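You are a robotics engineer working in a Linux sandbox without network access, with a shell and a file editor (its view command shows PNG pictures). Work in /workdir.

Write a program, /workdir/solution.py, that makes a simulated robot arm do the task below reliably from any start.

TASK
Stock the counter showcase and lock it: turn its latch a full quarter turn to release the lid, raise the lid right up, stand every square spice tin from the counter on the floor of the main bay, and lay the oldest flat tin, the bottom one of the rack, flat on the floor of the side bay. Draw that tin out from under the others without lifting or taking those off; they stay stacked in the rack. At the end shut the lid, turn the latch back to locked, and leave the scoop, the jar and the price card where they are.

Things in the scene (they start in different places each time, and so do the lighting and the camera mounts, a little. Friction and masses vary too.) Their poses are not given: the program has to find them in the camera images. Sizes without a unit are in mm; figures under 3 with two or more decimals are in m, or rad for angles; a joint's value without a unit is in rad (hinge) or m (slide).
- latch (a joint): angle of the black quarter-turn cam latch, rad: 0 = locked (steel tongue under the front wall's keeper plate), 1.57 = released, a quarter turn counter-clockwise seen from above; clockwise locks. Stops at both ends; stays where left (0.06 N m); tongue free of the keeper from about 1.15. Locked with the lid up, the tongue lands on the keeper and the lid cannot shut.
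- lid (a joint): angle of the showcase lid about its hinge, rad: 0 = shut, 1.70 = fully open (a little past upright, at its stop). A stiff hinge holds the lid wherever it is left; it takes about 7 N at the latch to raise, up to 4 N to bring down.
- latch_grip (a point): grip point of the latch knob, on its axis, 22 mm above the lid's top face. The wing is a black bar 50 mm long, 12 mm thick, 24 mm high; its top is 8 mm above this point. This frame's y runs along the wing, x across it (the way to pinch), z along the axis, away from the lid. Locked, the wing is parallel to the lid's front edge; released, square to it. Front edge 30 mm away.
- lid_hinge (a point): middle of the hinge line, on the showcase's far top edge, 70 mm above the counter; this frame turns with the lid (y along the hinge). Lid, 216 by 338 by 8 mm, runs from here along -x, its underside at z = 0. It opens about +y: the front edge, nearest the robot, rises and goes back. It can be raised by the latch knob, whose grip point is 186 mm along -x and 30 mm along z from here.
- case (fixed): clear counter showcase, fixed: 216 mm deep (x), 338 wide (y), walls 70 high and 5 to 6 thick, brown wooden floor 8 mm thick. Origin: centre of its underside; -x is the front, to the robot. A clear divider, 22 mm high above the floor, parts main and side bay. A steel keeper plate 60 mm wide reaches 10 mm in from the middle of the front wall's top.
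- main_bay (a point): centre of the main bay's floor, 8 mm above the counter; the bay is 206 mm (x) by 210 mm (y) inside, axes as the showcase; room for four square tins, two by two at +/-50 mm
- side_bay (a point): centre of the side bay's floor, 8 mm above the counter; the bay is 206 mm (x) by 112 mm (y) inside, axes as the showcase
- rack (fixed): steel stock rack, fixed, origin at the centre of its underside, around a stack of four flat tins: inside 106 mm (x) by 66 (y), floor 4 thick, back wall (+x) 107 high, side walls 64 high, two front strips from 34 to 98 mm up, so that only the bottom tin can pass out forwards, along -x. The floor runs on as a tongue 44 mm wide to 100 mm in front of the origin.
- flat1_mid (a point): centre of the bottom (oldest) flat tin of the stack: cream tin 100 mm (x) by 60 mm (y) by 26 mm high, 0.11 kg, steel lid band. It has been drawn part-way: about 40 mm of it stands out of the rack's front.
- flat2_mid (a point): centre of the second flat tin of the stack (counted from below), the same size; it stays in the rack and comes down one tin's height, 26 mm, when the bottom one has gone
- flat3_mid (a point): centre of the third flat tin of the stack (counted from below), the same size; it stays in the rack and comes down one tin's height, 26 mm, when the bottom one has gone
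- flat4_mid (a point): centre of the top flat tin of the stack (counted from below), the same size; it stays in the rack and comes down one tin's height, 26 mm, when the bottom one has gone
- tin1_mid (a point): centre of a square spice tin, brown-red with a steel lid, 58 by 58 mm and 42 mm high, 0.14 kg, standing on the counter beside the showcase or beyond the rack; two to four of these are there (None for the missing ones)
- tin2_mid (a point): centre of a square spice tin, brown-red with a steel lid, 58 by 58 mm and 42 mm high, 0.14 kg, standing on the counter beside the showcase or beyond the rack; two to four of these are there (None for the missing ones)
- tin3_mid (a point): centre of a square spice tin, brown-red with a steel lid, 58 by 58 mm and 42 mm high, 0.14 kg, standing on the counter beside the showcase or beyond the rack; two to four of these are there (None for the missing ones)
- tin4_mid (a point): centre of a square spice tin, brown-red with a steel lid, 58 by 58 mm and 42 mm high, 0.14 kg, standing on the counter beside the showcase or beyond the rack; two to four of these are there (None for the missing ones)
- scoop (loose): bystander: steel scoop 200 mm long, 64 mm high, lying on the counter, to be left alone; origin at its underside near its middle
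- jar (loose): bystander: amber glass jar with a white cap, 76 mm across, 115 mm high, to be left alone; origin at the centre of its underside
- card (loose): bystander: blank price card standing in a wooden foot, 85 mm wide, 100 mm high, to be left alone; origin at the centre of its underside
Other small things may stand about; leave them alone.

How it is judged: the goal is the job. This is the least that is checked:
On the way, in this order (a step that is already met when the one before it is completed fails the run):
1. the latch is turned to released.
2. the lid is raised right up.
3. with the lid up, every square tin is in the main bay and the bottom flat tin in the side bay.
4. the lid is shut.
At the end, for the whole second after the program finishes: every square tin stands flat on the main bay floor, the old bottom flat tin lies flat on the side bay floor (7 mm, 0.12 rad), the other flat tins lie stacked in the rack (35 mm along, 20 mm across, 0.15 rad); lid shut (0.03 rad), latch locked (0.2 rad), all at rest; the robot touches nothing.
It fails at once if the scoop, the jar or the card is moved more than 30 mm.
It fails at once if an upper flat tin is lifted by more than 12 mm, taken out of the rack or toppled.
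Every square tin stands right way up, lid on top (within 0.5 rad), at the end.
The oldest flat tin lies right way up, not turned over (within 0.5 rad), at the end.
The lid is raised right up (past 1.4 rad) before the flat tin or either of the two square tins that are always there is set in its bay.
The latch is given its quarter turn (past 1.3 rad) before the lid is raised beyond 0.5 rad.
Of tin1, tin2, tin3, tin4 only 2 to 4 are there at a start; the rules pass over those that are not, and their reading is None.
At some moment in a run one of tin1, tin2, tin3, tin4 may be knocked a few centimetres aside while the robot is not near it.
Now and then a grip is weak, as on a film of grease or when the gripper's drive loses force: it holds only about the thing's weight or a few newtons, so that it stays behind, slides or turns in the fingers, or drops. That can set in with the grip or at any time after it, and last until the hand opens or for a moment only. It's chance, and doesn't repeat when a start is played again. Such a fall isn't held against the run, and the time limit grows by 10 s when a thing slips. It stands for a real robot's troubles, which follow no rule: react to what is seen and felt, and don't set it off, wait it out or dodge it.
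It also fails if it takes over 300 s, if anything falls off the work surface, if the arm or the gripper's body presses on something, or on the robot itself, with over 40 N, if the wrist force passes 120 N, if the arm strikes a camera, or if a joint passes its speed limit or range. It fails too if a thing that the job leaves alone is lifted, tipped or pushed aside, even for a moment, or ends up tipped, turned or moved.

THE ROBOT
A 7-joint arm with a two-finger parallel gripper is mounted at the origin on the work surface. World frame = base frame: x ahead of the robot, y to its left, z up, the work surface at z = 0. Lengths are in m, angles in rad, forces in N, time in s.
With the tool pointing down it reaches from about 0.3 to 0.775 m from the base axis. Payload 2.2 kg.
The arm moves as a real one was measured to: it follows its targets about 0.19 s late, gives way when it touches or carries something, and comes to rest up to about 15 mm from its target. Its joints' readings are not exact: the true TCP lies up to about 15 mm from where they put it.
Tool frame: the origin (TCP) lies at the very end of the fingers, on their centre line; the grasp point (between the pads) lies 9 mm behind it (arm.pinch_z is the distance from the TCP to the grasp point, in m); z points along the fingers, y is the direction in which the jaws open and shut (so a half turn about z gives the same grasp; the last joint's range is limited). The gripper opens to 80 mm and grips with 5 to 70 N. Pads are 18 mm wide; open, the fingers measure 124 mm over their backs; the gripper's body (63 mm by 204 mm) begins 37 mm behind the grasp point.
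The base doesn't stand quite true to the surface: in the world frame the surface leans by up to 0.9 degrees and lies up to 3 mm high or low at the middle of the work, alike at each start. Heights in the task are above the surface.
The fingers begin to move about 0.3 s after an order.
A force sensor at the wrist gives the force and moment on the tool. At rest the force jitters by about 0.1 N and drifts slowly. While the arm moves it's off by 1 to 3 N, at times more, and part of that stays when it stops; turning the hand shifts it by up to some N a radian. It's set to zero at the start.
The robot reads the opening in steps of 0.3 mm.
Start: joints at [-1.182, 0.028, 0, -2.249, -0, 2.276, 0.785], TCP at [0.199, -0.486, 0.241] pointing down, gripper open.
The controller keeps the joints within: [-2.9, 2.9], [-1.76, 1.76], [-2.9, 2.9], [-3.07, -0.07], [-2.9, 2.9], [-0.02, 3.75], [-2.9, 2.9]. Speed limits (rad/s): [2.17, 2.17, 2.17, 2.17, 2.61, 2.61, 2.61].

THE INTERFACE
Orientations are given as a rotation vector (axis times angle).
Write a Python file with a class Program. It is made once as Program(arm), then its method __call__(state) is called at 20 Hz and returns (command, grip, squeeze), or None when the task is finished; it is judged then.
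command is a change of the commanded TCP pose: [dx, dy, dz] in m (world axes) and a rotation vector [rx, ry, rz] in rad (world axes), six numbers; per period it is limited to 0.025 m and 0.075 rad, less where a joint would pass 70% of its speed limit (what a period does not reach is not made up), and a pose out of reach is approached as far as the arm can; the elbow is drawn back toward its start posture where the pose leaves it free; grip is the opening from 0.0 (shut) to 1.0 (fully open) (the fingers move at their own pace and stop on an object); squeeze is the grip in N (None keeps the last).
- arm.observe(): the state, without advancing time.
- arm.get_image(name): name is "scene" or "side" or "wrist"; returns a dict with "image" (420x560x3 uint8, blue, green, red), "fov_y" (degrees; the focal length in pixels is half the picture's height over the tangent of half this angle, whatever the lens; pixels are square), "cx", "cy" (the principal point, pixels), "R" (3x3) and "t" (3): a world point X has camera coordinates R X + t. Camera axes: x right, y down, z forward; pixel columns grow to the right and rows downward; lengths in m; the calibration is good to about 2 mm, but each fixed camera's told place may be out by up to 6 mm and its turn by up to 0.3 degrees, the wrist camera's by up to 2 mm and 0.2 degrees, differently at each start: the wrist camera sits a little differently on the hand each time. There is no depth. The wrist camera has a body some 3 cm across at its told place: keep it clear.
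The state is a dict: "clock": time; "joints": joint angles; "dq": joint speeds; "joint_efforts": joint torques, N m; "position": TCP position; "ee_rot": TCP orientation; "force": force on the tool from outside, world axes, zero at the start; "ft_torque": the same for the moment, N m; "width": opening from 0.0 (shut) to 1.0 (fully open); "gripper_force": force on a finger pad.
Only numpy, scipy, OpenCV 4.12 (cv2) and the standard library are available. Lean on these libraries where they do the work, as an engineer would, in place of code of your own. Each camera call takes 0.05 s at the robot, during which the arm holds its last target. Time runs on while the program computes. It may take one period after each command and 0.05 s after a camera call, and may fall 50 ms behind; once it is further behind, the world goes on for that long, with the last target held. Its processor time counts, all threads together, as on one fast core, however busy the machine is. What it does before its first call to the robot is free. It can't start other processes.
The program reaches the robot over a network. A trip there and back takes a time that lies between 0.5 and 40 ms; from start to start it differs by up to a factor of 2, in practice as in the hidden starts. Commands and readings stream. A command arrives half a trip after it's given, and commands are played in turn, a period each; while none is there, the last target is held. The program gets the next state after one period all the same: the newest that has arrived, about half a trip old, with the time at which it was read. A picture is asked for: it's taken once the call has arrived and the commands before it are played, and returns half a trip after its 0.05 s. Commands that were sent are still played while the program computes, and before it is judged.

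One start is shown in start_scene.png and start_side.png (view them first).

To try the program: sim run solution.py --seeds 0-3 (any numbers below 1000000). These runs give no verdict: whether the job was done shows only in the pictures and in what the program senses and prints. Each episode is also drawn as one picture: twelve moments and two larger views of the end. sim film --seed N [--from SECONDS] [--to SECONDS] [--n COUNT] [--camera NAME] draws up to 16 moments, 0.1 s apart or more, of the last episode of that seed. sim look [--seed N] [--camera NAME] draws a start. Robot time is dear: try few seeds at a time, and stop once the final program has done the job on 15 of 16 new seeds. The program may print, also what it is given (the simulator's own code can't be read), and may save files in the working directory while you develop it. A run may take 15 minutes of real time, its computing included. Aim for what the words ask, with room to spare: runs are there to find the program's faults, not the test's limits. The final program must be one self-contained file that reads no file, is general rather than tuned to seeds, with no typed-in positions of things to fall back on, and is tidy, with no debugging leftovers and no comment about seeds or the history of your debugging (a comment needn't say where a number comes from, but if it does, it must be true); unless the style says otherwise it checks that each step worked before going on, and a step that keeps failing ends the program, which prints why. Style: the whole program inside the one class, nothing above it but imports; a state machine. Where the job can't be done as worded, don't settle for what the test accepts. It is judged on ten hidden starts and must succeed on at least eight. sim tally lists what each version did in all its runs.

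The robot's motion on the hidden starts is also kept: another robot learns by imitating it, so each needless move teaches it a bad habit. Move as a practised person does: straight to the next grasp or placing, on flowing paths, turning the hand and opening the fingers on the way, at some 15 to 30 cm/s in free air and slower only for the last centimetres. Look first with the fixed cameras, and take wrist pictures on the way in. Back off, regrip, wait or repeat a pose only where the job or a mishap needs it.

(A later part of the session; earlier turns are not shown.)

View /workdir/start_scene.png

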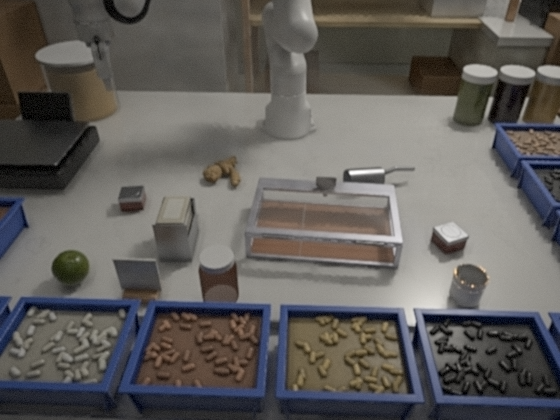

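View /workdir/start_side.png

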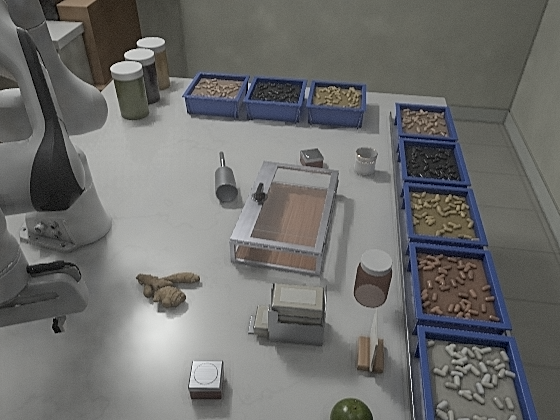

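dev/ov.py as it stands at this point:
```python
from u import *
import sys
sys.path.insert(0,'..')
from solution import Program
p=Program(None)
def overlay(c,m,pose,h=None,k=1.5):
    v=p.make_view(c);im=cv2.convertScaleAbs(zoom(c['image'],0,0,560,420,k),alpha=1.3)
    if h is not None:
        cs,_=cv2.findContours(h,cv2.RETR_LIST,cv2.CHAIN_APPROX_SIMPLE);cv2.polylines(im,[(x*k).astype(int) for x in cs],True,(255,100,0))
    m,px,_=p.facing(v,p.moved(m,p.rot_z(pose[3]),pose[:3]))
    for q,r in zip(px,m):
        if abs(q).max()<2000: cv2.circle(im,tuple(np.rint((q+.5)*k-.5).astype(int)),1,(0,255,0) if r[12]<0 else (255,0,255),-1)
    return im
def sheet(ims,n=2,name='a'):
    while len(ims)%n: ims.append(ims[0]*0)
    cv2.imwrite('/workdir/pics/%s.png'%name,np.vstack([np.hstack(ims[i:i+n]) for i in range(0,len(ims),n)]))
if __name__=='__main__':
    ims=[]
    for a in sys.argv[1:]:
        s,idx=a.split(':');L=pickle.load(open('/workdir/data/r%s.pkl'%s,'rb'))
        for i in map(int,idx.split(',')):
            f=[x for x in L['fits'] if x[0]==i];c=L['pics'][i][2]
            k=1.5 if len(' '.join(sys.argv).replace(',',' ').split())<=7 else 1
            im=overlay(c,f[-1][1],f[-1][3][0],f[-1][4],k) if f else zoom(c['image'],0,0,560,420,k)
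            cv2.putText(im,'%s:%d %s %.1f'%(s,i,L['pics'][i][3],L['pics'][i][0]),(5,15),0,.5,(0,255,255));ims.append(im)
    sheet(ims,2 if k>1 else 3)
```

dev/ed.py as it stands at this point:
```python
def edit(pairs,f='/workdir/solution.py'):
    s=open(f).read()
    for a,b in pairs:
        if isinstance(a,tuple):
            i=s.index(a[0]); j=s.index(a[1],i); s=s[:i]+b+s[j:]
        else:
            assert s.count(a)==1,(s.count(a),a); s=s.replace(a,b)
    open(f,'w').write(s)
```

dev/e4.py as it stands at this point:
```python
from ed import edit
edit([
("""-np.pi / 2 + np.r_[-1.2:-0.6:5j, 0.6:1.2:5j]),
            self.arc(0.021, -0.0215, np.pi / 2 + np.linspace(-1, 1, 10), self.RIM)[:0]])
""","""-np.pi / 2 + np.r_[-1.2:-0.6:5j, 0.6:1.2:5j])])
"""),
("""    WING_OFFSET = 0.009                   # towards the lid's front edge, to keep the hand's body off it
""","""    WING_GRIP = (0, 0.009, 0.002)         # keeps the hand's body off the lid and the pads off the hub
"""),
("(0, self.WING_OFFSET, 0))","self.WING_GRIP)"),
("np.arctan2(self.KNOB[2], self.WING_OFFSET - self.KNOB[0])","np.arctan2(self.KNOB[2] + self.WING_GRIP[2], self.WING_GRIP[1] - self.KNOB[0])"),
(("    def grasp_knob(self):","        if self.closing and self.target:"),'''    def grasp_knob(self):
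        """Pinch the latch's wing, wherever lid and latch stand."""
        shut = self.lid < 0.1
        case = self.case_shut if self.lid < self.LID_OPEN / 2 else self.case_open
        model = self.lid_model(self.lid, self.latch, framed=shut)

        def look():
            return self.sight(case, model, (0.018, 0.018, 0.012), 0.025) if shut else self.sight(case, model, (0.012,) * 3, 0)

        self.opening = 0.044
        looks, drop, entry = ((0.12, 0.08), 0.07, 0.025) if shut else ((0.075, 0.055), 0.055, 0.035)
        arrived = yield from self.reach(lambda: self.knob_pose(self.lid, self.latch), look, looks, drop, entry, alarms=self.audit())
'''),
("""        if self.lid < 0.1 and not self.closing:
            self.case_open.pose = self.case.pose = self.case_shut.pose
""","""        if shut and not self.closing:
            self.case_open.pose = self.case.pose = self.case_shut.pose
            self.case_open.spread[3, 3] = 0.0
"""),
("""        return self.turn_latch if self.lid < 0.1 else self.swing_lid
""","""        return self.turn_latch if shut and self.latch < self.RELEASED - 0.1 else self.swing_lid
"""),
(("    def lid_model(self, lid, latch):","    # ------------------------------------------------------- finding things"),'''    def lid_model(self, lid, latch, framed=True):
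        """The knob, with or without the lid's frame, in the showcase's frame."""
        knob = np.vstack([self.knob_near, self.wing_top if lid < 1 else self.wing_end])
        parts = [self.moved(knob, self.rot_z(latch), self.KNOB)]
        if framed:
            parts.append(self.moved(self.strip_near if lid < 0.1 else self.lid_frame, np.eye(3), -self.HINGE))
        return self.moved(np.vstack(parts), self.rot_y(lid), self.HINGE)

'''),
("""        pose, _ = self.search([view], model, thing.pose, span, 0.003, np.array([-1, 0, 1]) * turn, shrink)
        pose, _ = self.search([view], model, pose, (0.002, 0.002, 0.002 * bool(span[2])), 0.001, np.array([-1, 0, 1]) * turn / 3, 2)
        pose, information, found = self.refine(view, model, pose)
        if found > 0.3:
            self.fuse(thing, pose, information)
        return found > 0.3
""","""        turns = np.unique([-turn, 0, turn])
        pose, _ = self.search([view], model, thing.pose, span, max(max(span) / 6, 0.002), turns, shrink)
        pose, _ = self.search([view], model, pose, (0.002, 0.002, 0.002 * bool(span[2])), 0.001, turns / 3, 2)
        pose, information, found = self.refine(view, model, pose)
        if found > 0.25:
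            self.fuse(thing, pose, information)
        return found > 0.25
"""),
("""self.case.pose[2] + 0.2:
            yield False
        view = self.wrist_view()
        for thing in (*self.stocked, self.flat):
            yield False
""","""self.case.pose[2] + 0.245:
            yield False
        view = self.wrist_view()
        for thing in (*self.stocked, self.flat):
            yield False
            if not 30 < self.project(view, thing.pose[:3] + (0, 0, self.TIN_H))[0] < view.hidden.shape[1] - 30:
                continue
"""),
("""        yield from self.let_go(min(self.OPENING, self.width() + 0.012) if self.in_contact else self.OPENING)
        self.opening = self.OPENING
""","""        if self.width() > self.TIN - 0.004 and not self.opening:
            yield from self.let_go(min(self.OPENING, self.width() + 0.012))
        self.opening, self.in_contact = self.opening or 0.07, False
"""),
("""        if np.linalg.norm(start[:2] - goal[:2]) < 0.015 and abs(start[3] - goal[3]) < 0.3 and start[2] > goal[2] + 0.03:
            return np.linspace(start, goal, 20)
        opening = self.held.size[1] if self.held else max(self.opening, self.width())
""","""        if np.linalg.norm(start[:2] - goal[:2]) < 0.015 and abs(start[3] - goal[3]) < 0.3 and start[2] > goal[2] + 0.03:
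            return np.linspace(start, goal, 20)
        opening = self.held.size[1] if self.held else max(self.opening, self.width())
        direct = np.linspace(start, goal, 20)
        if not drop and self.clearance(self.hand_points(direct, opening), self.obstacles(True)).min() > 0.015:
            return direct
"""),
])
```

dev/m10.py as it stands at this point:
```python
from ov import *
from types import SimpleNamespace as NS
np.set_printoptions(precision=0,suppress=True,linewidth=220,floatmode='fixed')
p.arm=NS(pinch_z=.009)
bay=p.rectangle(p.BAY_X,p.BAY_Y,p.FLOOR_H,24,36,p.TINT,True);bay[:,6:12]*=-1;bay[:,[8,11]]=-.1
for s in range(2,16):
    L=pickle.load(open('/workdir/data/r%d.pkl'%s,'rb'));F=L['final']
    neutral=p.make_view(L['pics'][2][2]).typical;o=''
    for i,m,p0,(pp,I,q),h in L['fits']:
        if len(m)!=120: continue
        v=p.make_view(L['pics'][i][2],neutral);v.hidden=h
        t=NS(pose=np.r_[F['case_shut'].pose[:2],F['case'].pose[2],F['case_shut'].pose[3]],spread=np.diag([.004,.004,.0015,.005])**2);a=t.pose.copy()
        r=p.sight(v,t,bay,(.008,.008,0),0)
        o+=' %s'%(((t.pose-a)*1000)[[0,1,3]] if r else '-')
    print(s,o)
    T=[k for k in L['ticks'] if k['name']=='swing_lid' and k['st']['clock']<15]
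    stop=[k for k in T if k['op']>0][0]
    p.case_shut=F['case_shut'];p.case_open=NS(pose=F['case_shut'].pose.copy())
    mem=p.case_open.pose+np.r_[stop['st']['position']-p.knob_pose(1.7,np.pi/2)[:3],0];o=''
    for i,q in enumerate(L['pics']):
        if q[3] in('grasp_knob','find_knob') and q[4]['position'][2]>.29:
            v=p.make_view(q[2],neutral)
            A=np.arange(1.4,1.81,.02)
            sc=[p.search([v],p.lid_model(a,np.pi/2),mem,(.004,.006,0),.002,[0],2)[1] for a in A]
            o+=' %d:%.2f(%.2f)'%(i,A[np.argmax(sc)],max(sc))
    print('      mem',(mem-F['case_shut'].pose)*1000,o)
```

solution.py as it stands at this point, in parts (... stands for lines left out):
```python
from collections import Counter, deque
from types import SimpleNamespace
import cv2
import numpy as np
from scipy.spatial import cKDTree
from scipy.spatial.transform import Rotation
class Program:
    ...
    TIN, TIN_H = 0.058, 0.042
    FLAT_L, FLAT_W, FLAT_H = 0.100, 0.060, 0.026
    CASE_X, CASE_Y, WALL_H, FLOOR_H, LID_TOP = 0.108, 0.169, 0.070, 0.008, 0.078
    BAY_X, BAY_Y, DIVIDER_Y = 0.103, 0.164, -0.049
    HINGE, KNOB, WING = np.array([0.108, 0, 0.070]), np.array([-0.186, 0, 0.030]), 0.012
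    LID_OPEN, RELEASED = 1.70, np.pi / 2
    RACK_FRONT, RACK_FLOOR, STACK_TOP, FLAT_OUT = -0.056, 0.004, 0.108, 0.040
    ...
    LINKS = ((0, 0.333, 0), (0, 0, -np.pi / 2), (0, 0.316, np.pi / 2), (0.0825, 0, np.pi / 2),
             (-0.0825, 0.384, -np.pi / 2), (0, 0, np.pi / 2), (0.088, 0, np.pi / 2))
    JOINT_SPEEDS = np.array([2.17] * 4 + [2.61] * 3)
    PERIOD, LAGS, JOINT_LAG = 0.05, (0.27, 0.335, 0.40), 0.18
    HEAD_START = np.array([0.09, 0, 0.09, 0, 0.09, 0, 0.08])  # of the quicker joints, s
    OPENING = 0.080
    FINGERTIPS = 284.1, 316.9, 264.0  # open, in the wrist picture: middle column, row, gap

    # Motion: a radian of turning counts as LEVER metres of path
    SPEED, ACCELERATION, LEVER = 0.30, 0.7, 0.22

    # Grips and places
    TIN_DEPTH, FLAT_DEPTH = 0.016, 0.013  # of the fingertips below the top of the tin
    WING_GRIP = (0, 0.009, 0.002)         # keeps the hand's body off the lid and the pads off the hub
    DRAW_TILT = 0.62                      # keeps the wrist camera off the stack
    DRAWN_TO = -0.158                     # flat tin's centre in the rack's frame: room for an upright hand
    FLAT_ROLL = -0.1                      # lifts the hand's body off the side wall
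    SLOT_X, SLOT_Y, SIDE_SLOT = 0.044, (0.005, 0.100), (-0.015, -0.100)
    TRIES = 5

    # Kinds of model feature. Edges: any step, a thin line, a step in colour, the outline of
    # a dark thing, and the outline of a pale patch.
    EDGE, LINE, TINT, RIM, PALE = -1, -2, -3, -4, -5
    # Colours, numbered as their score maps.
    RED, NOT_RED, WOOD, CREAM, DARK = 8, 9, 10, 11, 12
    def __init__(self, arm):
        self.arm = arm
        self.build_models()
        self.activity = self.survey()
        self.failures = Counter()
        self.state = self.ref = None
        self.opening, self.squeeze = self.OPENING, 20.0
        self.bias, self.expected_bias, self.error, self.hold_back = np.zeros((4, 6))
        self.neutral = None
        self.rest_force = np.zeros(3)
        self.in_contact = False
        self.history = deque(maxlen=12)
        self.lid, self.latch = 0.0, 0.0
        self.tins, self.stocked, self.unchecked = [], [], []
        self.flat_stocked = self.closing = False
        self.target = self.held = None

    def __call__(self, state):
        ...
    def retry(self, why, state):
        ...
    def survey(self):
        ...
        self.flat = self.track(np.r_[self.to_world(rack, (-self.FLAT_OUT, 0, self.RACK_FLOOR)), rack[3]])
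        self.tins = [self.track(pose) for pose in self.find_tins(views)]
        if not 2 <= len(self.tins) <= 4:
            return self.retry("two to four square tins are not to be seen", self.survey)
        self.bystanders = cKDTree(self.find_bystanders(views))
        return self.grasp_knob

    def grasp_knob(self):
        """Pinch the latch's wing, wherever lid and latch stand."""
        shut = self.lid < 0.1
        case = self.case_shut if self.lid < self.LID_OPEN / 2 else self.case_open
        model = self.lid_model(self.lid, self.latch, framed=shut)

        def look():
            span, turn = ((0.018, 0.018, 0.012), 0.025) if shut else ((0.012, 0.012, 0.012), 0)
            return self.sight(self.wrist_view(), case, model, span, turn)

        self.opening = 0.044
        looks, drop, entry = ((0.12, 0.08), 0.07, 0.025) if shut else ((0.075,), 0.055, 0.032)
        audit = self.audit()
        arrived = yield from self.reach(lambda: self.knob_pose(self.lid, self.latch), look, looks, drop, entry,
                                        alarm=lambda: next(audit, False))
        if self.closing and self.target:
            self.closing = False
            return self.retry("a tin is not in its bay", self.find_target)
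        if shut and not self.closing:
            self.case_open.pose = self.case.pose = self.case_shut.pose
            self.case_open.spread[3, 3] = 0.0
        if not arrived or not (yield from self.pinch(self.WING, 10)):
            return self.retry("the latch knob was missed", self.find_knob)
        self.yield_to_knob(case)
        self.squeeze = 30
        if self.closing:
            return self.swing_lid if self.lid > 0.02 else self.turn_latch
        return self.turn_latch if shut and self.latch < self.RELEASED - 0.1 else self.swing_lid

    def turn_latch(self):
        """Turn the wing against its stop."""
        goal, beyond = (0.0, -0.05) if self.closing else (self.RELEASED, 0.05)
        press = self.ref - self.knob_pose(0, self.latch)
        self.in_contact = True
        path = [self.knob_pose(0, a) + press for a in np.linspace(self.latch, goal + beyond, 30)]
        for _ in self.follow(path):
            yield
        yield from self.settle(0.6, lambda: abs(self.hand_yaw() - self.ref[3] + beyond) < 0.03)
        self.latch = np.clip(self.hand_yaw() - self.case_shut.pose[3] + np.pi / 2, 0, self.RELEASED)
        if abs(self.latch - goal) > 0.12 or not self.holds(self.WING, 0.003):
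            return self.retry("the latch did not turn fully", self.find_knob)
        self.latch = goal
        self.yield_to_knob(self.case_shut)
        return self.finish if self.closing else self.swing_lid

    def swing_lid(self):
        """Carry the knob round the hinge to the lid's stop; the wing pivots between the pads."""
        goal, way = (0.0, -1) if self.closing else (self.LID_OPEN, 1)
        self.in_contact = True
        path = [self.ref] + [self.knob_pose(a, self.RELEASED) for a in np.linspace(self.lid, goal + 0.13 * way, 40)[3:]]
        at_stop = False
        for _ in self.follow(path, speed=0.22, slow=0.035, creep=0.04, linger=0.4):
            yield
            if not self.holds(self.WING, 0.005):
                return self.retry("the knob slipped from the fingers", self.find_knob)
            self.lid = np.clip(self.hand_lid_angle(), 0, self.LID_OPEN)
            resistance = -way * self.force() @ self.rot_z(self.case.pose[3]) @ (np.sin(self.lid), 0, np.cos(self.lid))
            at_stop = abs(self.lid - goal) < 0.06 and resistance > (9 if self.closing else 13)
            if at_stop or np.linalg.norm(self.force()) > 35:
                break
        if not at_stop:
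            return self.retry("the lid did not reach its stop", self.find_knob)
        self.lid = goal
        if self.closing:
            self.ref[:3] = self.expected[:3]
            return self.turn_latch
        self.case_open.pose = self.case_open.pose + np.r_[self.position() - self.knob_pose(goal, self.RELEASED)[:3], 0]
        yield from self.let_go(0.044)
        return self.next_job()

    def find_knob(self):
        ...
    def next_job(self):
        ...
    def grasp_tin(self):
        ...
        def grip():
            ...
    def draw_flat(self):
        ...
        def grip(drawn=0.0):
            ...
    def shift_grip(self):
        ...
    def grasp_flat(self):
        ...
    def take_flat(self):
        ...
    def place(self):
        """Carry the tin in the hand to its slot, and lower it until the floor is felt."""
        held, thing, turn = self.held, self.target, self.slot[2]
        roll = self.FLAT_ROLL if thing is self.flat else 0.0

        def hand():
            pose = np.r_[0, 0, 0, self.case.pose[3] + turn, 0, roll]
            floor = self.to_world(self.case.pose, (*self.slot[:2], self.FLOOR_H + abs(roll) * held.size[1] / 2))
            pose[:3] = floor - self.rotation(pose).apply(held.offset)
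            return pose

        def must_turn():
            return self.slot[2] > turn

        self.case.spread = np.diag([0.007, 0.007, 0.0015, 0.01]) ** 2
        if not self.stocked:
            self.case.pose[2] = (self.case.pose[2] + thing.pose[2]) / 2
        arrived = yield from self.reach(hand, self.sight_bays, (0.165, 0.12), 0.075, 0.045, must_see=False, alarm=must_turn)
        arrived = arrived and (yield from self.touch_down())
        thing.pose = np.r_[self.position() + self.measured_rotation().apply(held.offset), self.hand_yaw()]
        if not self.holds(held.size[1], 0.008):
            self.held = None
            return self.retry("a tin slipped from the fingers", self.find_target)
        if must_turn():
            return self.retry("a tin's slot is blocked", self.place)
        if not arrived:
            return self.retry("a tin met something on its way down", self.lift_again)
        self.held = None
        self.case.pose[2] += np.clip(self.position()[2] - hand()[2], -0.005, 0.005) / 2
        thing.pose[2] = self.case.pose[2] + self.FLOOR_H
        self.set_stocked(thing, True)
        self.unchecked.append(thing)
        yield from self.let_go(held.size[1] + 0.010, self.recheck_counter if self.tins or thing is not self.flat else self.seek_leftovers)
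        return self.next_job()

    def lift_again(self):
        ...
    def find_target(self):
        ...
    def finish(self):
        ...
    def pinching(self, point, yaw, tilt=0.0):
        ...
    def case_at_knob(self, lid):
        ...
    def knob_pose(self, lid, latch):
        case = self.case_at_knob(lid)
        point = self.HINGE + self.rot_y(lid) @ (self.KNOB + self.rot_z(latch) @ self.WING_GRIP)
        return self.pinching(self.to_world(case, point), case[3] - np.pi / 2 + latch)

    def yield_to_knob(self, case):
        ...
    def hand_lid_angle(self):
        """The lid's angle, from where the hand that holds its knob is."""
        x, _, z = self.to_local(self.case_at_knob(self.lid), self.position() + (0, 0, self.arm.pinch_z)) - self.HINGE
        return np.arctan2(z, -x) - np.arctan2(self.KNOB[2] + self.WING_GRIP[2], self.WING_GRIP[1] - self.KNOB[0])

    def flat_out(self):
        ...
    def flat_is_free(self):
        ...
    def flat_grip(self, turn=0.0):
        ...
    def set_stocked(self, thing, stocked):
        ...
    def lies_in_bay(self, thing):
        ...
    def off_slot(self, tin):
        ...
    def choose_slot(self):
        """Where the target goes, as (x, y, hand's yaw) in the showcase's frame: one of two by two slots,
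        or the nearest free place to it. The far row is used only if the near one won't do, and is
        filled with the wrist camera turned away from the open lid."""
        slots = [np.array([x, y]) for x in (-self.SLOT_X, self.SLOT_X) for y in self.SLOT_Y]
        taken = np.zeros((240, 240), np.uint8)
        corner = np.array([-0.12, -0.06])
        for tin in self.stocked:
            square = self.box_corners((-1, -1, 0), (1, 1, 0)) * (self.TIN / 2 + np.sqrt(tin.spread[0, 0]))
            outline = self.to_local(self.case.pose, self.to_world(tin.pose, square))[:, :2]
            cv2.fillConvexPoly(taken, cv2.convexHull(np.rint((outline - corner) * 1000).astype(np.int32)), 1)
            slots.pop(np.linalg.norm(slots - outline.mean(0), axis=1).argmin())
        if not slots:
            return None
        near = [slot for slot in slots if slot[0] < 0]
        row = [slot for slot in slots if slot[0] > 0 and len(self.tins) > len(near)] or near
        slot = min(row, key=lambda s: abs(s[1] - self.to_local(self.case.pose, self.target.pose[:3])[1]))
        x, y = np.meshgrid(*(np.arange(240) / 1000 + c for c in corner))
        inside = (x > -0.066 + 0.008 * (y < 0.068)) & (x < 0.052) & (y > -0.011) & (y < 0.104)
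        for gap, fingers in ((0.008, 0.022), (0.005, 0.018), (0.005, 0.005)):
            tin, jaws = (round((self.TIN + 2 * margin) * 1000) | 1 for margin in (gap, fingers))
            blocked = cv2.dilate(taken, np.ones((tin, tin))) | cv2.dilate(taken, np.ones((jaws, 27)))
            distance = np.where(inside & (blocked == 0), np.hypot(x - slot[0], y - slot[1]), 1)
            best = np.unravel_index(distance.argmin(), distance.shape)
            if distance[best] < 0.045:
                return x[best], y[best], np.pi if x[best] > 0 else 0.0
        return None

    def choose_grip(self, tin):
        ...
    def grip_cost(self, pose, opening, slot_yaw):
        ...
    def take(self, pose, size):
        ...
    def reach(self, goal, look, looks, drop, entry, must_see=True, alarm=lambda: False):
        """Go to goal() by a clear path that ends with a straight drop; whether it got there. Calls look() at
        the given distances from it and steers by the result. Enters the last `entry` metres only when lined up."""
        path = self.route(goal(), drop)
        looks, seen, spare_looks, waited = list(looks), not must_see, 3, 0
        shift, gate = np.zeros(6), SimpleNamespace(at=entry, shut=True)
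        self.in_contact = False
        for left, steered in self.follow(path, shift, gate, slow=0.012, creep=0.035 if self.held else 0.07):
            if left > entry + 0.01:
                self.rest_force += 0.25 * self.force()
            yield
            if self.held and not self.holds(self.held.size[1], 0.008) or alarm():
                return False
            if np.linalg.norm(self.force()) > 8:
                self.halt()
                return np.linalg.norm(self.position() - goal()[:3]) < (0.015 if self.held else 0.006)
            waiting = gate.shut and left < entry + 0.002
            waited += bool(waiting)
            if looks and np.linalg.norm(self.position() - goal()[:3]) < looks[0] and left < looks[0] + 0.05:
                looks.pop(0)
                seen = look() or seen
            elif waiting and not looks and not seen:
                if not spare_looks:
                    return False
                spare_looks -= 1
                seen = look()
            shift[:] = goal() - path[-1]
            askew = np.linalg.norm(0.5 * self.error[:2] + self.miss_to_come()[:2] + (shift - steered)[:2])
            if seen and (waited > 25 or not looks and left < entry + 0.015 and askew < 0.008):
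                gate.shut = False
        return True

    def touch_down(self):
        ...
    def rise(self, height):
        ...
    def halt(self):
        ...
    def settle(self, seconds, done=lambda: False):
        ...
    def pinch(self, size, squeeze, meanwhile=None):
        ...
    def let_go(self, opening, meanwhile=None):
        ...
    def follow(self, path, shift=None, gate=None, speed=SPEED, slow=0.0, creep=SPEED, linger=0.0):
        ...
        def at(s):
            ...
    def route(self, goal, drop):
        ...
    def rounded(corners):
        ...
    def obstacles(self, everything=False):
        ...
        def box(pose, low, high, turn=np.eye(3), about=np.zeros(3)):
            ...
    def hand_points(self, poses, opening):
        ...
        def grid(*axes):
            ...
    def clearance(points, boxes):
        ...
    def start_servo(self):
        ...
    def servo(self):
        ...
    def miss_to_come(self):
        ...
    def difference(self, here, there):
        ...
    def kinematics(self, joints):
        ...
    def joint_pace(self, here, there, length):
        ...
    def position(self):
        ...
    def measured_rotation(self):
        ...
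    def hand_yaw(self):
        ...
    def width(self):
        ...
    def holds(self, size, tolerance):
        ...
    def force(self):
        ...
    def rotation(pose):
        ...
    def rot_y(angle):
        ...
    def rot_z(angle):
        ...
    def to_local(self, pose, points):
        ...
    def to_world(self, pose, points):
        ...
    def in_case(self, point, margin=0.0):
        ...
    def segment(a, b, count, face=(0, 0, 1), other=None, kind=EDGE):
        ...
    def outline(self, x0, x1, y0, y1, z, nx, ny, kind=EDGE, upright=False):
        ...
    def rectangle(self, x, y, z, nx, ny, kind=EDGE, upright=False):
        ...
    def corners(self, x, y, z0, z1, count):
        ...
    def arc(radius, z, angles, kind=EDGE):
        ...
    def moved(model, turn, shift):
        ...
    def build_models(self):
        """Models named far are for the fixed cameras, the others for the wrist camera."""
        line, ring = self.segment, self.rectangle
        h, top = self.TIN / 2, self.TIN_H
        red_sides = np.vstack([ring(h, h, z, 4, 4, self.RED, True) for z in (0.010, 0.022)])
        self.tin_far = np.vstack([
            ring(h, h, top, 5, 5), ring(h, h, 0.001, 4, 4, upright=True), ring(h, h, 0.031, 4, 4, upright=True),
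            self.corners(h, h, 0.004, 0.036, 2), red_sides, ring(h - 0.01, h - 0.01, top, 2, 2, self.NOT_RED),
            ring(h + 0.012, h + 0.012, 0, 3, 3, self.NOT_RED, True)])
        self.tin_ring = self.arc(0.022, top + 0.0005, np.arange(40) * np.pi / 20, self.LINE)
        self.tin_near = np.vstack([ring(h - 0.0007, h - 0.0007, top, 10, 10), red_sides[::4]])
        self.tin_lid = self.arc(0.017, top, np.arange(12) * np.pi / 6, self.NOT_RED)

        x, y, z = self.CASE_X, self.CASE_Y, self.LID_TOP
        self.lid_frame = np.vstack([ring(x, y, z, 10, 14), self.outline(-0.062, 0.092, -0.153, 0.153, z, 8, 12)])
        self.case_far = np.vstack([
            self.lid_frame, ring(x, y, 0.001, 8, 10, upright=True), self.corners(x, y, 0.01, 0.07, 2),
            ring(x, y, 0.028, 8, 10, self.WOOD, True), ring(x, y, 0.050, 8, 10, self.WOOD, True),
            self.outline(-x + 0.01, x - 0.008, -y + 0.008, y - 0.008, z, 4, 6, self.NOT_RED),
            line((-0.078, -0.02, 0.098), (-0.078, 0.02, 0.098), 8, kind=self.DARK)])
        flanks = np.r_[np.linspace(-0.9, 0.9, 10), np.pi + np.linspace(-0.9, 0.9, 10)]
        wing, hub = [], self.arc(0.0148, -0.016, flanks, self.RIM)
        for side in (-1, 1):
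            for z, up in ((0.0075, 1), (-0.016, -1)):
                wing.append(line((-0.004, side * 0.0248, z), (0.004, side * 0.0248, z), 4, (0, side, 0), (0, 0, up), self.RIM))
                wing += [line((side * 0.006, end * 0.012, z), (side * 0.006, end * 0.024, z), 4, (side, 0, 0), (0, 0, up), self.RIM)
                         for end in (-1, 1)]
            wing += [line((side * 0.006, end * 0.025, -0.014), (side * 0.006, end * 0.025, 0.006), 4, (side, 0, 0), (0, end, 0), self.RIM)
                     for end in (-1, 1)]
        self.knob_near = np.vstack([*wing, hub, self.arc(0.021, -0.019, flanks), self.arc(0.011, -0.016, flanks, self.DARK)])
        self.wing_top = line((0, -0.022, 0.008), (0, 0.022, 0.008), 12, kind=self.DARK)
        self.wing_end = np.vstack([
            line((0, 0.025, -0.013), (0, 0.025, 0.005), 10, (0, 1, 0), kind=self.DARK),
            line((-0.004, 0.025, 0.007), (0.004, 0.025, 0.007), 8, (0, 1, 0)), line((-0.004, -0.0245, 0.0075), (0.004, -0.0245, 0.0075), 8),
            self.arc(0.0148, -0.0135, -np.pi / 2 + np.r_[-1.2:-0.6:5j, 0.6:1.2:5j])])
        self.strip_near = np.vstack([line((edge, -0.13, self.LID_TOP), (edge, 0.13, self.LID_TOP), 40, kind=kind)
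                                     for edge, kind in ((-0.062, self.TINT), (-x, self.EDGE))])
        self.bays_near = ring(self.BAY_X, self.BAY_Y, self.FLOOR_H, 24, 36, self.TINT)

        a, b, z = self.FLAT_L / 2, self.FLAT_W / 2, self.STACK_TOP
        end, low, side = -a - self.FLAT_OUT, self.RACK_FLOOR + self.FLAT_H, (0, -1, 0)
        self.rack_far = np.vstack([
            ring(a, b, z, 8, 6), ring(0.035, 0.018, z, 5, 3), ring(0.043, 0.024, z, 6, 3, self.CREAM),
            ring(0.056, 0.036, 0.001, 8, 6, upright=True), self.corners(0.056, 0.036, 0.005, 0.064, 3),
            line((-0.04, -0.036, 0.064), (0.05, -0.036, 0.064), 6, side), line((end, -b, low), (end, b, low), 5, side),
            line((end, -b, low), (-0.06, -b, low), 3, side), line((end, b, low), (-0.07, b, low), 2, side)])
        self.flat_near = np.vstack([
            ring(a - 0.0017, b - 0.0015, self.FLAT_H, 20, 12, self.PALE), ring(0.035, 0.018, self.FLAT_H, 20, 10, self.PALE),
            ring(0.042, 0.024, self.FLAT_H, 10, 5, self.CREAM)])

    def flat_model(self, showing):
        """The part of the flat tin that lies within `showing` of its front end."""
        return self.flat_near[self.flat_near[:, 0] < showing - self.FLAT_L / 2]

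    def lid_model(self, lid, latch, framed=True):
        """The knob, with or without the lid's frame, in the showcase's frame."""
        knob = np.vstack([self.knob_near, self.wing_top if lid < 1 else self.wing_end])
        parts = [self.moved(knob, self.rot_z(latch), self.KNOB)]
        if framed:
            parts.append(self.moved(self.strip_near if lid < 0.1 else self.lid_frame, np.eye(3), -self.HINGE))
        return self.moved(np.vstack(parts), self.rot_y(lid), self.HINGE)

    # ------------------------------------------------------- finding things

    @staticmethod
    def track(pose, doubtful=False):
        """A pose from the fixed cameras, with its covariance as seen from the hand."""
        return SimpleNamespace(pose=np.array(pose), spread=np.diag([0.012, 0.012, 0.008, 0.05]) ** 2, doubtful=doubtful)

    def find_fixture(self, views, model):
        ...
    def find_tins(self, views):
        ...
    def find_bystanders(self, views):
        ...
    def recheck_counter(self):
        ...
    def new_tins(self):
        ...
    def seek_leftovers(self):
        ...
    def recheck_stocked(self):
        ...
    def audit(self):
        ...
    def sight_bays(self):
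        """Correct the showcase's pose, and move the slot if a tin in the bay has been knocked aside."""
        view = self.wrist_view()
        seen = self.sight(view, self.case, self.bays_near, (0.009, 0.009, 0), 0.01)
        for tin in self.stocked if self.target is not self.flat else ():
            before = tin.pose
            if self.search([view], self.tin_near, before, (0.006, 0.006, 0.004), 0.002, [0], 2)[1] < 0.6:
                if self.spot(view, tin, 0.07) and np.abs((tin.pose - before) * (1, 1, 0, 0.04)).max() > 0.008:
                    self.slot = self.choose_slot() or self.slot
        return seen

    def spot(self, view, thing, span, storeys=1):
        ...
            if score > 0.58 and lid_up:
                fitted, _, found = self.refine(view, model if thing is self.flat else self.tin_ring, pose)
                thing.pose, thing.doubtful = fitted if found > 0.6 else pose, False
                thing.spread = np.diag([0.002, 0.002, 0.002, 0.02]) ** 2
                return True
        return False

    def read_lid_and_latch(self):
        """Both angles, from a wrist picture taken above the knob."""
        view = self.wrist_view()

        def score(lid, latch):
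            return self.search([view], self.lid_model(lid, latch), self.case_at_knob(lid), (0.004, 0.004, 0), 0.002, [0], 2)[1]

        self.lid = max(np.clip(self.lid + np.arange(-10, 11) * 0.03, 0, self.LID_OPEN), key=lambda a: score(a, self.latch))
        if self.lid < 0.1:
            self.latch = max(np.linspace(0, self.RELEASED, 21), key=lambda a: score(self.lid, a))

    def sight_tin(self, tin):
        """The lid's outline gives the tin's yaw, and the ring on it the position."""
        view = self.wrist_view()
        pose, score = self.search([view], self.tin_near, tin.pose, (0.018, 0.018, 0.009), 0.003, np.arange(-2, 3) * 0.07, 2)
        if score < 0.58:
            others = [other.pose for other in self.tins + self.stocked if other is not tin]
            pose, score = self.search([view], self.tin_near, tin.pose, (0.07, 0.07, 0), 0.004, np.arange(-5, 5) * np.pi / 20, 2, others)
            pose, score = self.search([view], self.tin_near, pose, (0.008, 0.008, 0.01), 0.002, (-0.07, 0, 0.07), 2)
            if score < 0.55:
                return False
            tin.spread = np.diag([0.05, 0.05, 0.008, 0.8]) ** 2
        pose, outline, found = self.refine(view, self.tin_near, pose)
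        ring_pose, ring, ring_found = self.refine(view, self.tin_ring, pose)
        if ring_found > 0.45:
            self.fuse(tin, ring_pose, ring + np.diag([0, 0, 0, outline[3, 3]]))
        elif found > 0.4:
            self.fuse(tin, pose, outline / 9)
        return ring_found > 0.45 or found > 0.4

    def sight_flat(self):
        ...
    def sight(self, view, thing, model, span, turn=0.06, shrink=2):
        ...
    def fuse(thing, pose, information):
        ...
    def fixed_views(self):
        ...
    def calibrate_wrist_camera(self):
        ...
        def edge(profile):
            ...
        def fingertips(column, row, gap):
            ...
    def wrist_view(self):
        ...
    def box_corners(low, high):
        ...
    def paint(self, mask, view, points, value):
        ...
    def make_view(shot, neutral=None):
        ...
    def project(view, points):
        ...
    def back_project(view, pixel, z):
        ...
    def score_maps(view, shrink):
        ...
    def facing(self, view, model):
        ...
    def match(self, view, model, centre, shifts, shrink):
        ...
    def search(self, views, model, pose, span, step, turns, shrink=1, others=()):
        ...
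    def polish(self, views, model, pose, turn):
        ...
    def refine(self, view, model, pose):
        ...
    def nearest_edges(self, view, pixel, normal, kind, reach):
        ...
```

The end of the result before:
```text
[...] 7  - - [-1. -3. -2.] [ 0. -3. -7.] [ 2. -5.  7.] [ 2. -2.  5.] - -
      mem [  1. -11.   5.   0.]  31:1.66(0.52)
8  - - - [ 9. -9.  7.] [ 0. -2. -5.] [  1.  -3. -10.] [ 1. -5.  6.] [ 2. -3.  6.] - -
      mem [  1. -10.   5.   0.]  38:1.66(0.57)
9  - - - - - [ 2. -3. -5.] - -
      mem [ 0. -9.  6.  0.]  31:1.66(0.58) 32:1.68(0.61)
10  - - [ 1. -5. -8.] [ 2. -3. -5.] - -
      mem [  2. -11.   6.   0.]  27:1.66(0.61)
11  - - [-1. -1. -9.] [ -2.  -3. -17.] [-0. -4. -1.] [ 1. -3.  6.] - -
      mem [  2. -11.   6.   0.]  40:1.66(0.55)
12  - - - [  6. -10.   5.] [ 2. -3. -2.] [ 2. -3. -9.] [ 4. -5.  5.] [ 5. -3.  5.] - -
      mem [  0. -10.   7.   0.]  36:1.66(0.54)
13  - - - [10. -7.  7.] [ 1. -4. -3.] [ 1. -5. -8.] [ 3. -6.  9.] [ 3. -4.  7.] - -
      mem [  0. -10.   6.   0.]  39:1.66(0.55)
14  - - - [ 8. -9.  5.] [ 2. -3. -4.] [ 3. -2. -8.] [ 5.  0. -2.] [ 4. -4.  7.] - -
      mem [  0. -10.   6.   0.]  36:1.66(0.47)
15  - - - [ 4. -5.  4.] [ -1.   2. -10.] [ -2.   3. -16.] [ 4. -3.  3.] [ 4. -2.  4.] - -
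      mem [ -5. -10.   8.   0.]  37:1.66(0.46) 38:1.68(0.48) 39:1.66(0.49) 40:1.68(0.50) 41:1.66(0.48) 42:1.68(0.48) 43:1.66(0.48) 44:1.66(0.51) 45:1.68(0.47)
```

```bash
cd /workdir/dev; cat > m11.py <<'E'
from ov import *
ims=[]
for s,i,d in ((15,8,(4,-5)),(14,None,(8,-9)),(13,None,(10,-7)),(12,None,(6,-10))):
    L=pickle.load(open('/workdir/data/r%d.pkl'%s,'rb'));F=L['final']
    idx=[f[0] for f in L['fits'] if len(f[1])==120]
    for i in (idx[1],idx[3]):
        c=L['pics'][i][2];pose=F['case_shut'].pose.copy();pose[2]=F['case'].pose[2];pose[:2]+=np.array(d)/1000
        m=np.vstack([p.rectangle(.103,.164,.008,24,36,p.RED),p.rectangle(.108,.169,.07,34,56),p.rectangle(.101,.162,.07,34,56)])
        ims.append(overlay(c,m,pose,None,1.5)[:480])
sheet(ims,2)
E
python3 m11.py
```

View /workdir/pics/a.png

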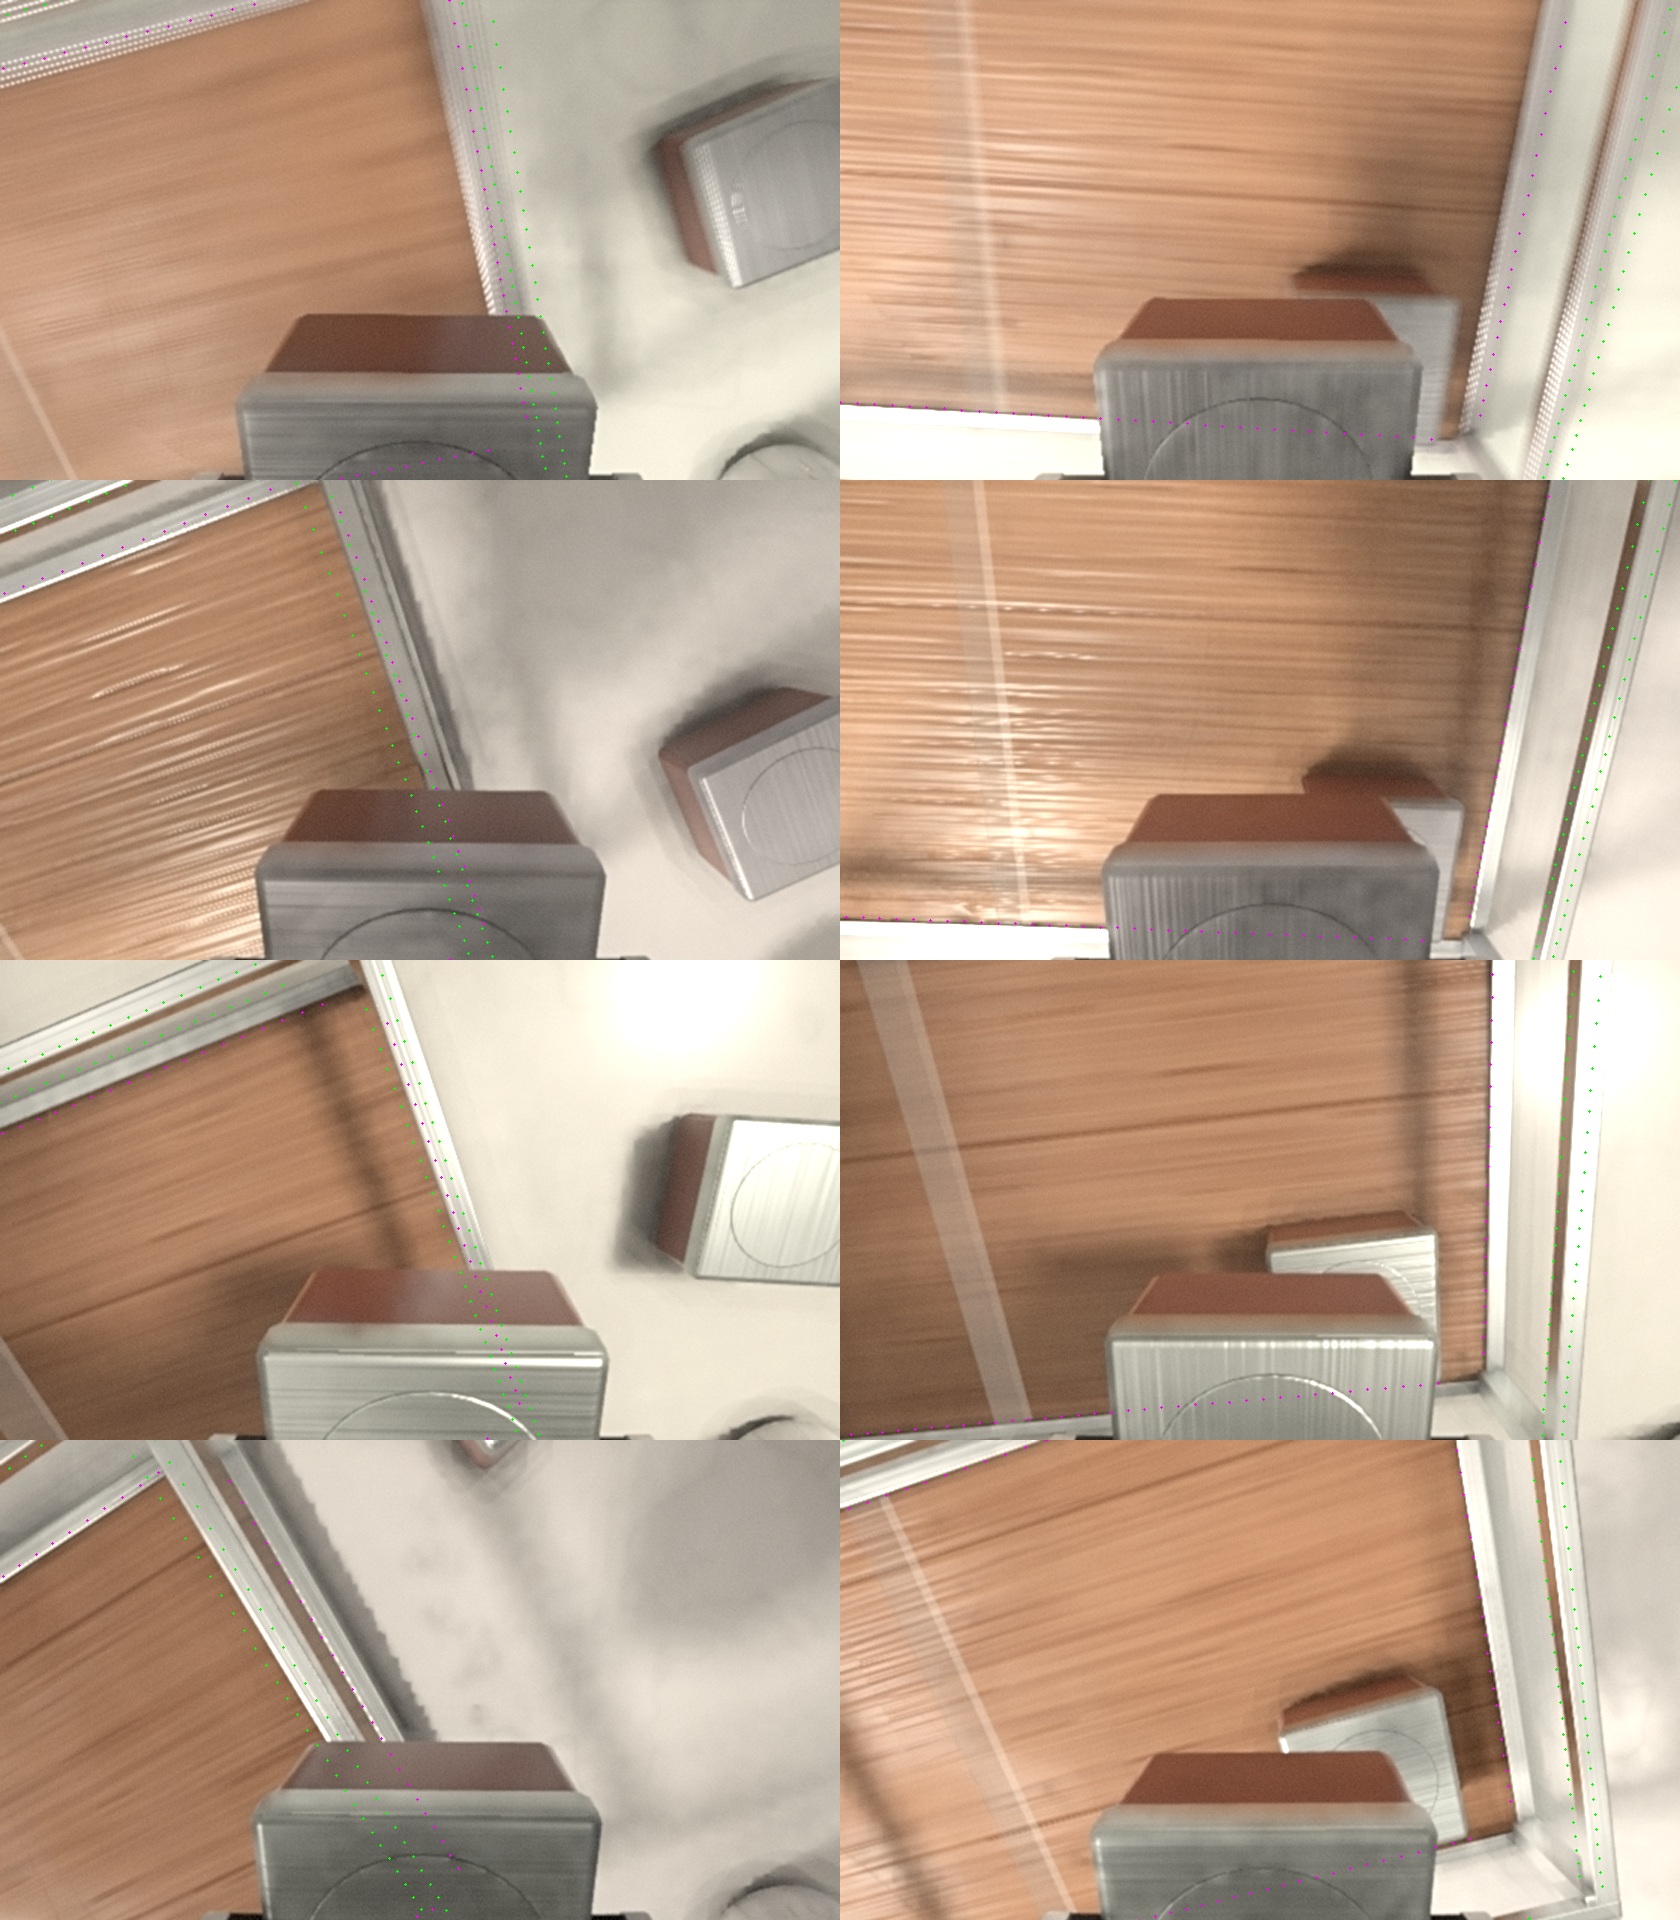

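```bash
cd /workdir/dev; cat > e8.py <<'E'
from ed import edit
edit([
("""        self.bays_near = ring(self.BAY_X, self.BAY_Y, self.FLOOR_H, 24, 36, self.TINT)
""","""        # The wood is seen to end at the floor's edge from well inside a wall, and at the wall's top from outside it.
        floor = ring(self.BAY_X, self.BAY_Y, self.FLOOR_H, 24, 36, self.TINT, True)
        floor[:, 6:12] = -floor[:, 6:12] - (0, 0, 0.05) * np.ones((1, 2, 1)).repeat(1, 0).ravel().repeat(3).reshape(2, 3)[0].tolist().__len__() * 0 if False else -floor[:, 6:12] - np.tile((0, 0, 0.05), 2)
        walls = ring(self.BAY_X, self.BAY_Y, self.WALL_H - 0.002, 24, 36, self.TINT, True)
        walls[:, 6:12] += np.tile((0, 0, 0.12), 2)
        self.bays_near = np.vstack([floor, walls])
""".replace("-floor[:, 6:12] - (0, 0, 0.05) * np.ones((1, 2, 1)).repeat(1, 0).ravel().repeat(3).reshape(2, 3)[0].tolist().__len__() * 0 if False else ","")),
("""        seen = self.sight(view, self.case, self.bays_near, (0.009, 0.009, 0), 0.01)
        for tin in self.stocked if self.target is not self.flat else ():
            before = tin.pose
            if self.search(""","""        was = self.case.pose
        seen = self.sight(view, self.case, self.bays_near, (0.012, 0.012, 0), 0)
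        for tin in self.stocked:
            before = tin.pose = tin.pose + (self.case.pose - was) * (1, 1, 0, 0)
            if self.target is not self.flat and self.search("""),
("self.case.spread = np.diag([0.007, 0.007, 0.0015, 0.01]) ** 2","self.case.spread = np.diag([0.007, 0.007, 0.001, 0.003]) ** 2"),
("(0.165, 0.12), 0.075","(0.16, 0.105), 0.075"),
("(0.005, 0.100), (-0.015","(0.001, 0.094), (-0.015"),
("(y < 0.104)","(y < 0.101)"),
(("    def grasp_knob(self):","    def turn_latch(self):"),'''    def grasp_knob(self):
        """Pinch the latch's wing: by sight on the shut lid, and on the raised lid where the hand left it."""
        shut, model, audit = self.lid < 0.1, self.lid_model(self.lid, self.latch), self.audit()

        def look():
            return self.sight(self.wrist_view(), self.case_shut, model, (0.018, 0.018, 0.012), 0.025)

        self.opening = 0.044
        looks, drop, entry = ((0.12, 0.08), 0.07, 0.025) if shut else ((), 0.055, 0.032)
        arrived = yield from self.reach(lambda: self.knob_pose(self.lid, self.latch), look, looks, drop, entry,
                                        must_see=shut, alarm=lambda: next(audit, False))
        if self.closing and self.target:
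            self.closing = False
            return self.retry("a tin is not in its bay", self.find_target)
        if shut and not self.closing:
            self.case_open.pose = self.case.pose = self.case_shut.pose
        if not arrived or not (yield from self.pinch(self.WING, 10)):
            if not shut:
                self.stand_off += -0.008 if self.width() < self.WING else 0.006
            return self.retry("the latch knob was missed", self.find_knob)
        self.yield_to_knob(self.case_shut if self.lid < self.LID_OPEN / 2 else self.case_open)
        self.squeeze = 30
        if self.closing:
            return self.swing_lid if self.lid > 0.02 else self.turn_latch
        return self.swing_lid if self.latch == self.RELEASED else self.turn_latch

'''),
("""    WING_GRIP = (0, 0.009, 0.002)         # keeps the hand's body off the lid and the pads off the hub
""","""    WING_OFFSET = 0.009                   # towards the lid's front edge, to keep the hand's body off it
    STAND_OFF = 0.002                     # away from the lid, to keep the pads off the knob's hub
"""),
("self.rot_z(latch) @ self.WING_GRIP)","self.rot_z(latch) @ (0, self.WING_OFFSET, self.stand_off))"),
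("self.KNOB[2] + self.WING_GRIP[2], self.WING_GRIP[1] - self.KNOB[0])","self.KNOB[2] + self.STAND_OFF, self.WING_OFFSET - self.KNOB[0])"),
("""        self.lid, self.latch = 0.0, 0.0
""","""        self.lid, self.latch, self.stand_off = 0.0, 0.0, self.STAND_OFF
"""),
("""        self.squeeze = 30
""","""        self.squeeze, self.stand_off = 30, self.STAND_OFF
"""),
("""        self.case_open.pose = self.case_open.pose + np.r_[self.position() - self.knob_pose(goal, self.RELEASED)[:3], 0]
""","""        # Across the jaws the hand is at the wing for certain; the other ways it may have slid.
        miss = (self.position() - self.knob_pose(goal, self.RELEASED)[:3]).clip((-0.003, -0.02, -0.008), (0.003, 0.02, 0.008))
        self.case_open.pose = self.case_open.pose + np.r_[miss, 0]
"""),
(("    def lid_model(self, lid, latch, framed=True):","    # ------------------------------------------------------- finding things"),'''    def lid_model(self, lid, latch):
        """The knob and the lid's frame, in the showcase's frame."""
        knob = np.vstack([self.knob_near, self.wing_top if lid < 1 else self.wing_end])
        frame = self.moved(self.strip_near if lid < 0.1 else self.lid_frame, np.eye(3), -self.HINGE)
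        return self.moved(np.vstack([self.moved(knob, self.rot_z(latch), self.KNOB), frame]), self.rot_y(lid), self.HINGE)

'''),
(("    def read_lid_and_latch(self):","    def sight_tin(self, tin):"),'''    def read_lid_and_latch(self):
        """Both angles, from a wrist picture taken above the knob."""
        view = self.wrist_view()

        def score(lid, latch):
            return self.search([view], self.lid_model(lid, latch), self.case_at_knob(lid), (0.004, 0.008, 0), 0.002, [0], 2)[1]

        lid = max(np.unique(np.clip(self.lid + np.arange(-18, 19) * 0.02, 0, self.LID_OPEN)), key=lambda a: score(a, self.latch))
        self.lid = self.LID_OPEN if lid > self.LID_OPEN - 0.07 else lid
        if self.lid < 0.1:
            self.latch = max(np.linspace(0, self.RELEASED, 21), key=lambda a: score(self.lid, a))

'''),
("""            if np.linalg.norm(self.force()) > 8:
                self.halt()
""","""            if np.linalg.norm(self.force()) > (8 if np.linalg.norm(self.ref - path[0]) > 0.04 or left < 0.05 else 20):
                self.halt()
"""),
])
E
python3 e8.py; grep -n "floor\[:, 6" ../solution.py; sed -i 's/^bay=.*/bay=p.bays_near/; s/(.008,.008,0),0)/(.012,.012,0),0)/; s/.004,.004,.0015,.005/.007,.007,.001,.003/; s/^    T=\[k for/    continue\n    T=[k for/' m10.py; python3 m10.py
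```

```text
881:        floor[:, 6:12] = -floor[:, 6:12] - np.tile((0, 0, 0.05), 2)
2  - - - [ 9. -9.  8.] [-0. -3. -4.] [ 0. -4. -7.] [ 1. -3. -2.] [ 1. -2.  7.] [-1.  1. -0.] -
3  [ 4. -7. -6.] - [-0. -3. -1.] [ 1. -4. -4.] [-3. -0. -0.] -
4  - [ 8. -9. -3.] [ 1. -3. -3.] [ 2. -2. -8.] [ 2. -5.  4.] [ 4. -4.  4.] [-1. -2.  0.] -
5  - - [ 8. -8.  3.] [ 5. -8.  7.] [ 2. -3. -4.] [ 2. -4. -9.] [ 4. -6.  5.] [ 4. -4.  4.] [ 0. -1.  0.] -
6  [ 5. -5. -3.] - [ 2. -4.  1.] [ 1. -2.  7.] [-3. -1. -0.] -
7  - - [-1. -3. -1.] [-0. -4. -6.] [ 2. -5.  6.] [ 2. -2.  4.] [-3. -0.  1.] -
8  [-10.  -2.  -0.] - - [ 9. -9.  5.] [ 0. -2. -4.] [ 1. -3. -8.] [ 1. -5.  5.] [ 2. -3.  5.] [-2.  2. -0.] -
9  [-9. -9.  1.] [10.  1.  5.] - [ 6. -7. -4.] - [ 2. -3. -4.] [  0. -13.   0.] -
10  [ 3. -7. -8.] [ 4. -4. -2.] [ 1. -5. -6.] [ 2. -4. -4.] [-2.  0.  0.] -
11  [16. -2.  4.] [ 13. -12.   2.] [-1. -1. -7.] [ -2.  -3. -14.] [-0. -4. -1.] [ 2. -4.  4.] [-3.  5.  0.] [-2.  9. -0.]
12  - [ 9. 11. -2.] [ 7.  8. -1.] [  6. -10.   4.] [ 2. -3. -2.] [ 3. -3. -7.] [ 4. -5.  4.] [ 6. -4.  4.] [  0. -11.   0.] -
13  - [-6. -6. -0.] - [10. -7.  5.] [ 1. -4. -3.] [ 1. -5. -7.] [ 3. -6.  7.] [ 3. -4.  5.] [-1. -0.  1.] -
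14  - - [10.  6.  2.] [ 9. -9.  4.] [ 2. -3. -3.] [ 3. -2. -6.] [ 5.  0. -1.] [ 4. -4.  6.] [-0. -1. -0.] -
15  - - - [  4. -15.   2.] [-1.  2. -7.] [ -2.   3. -13.] [ 4. -3.  3.] [ 4. -2.  3.] [-3.  7.  0.] -
```

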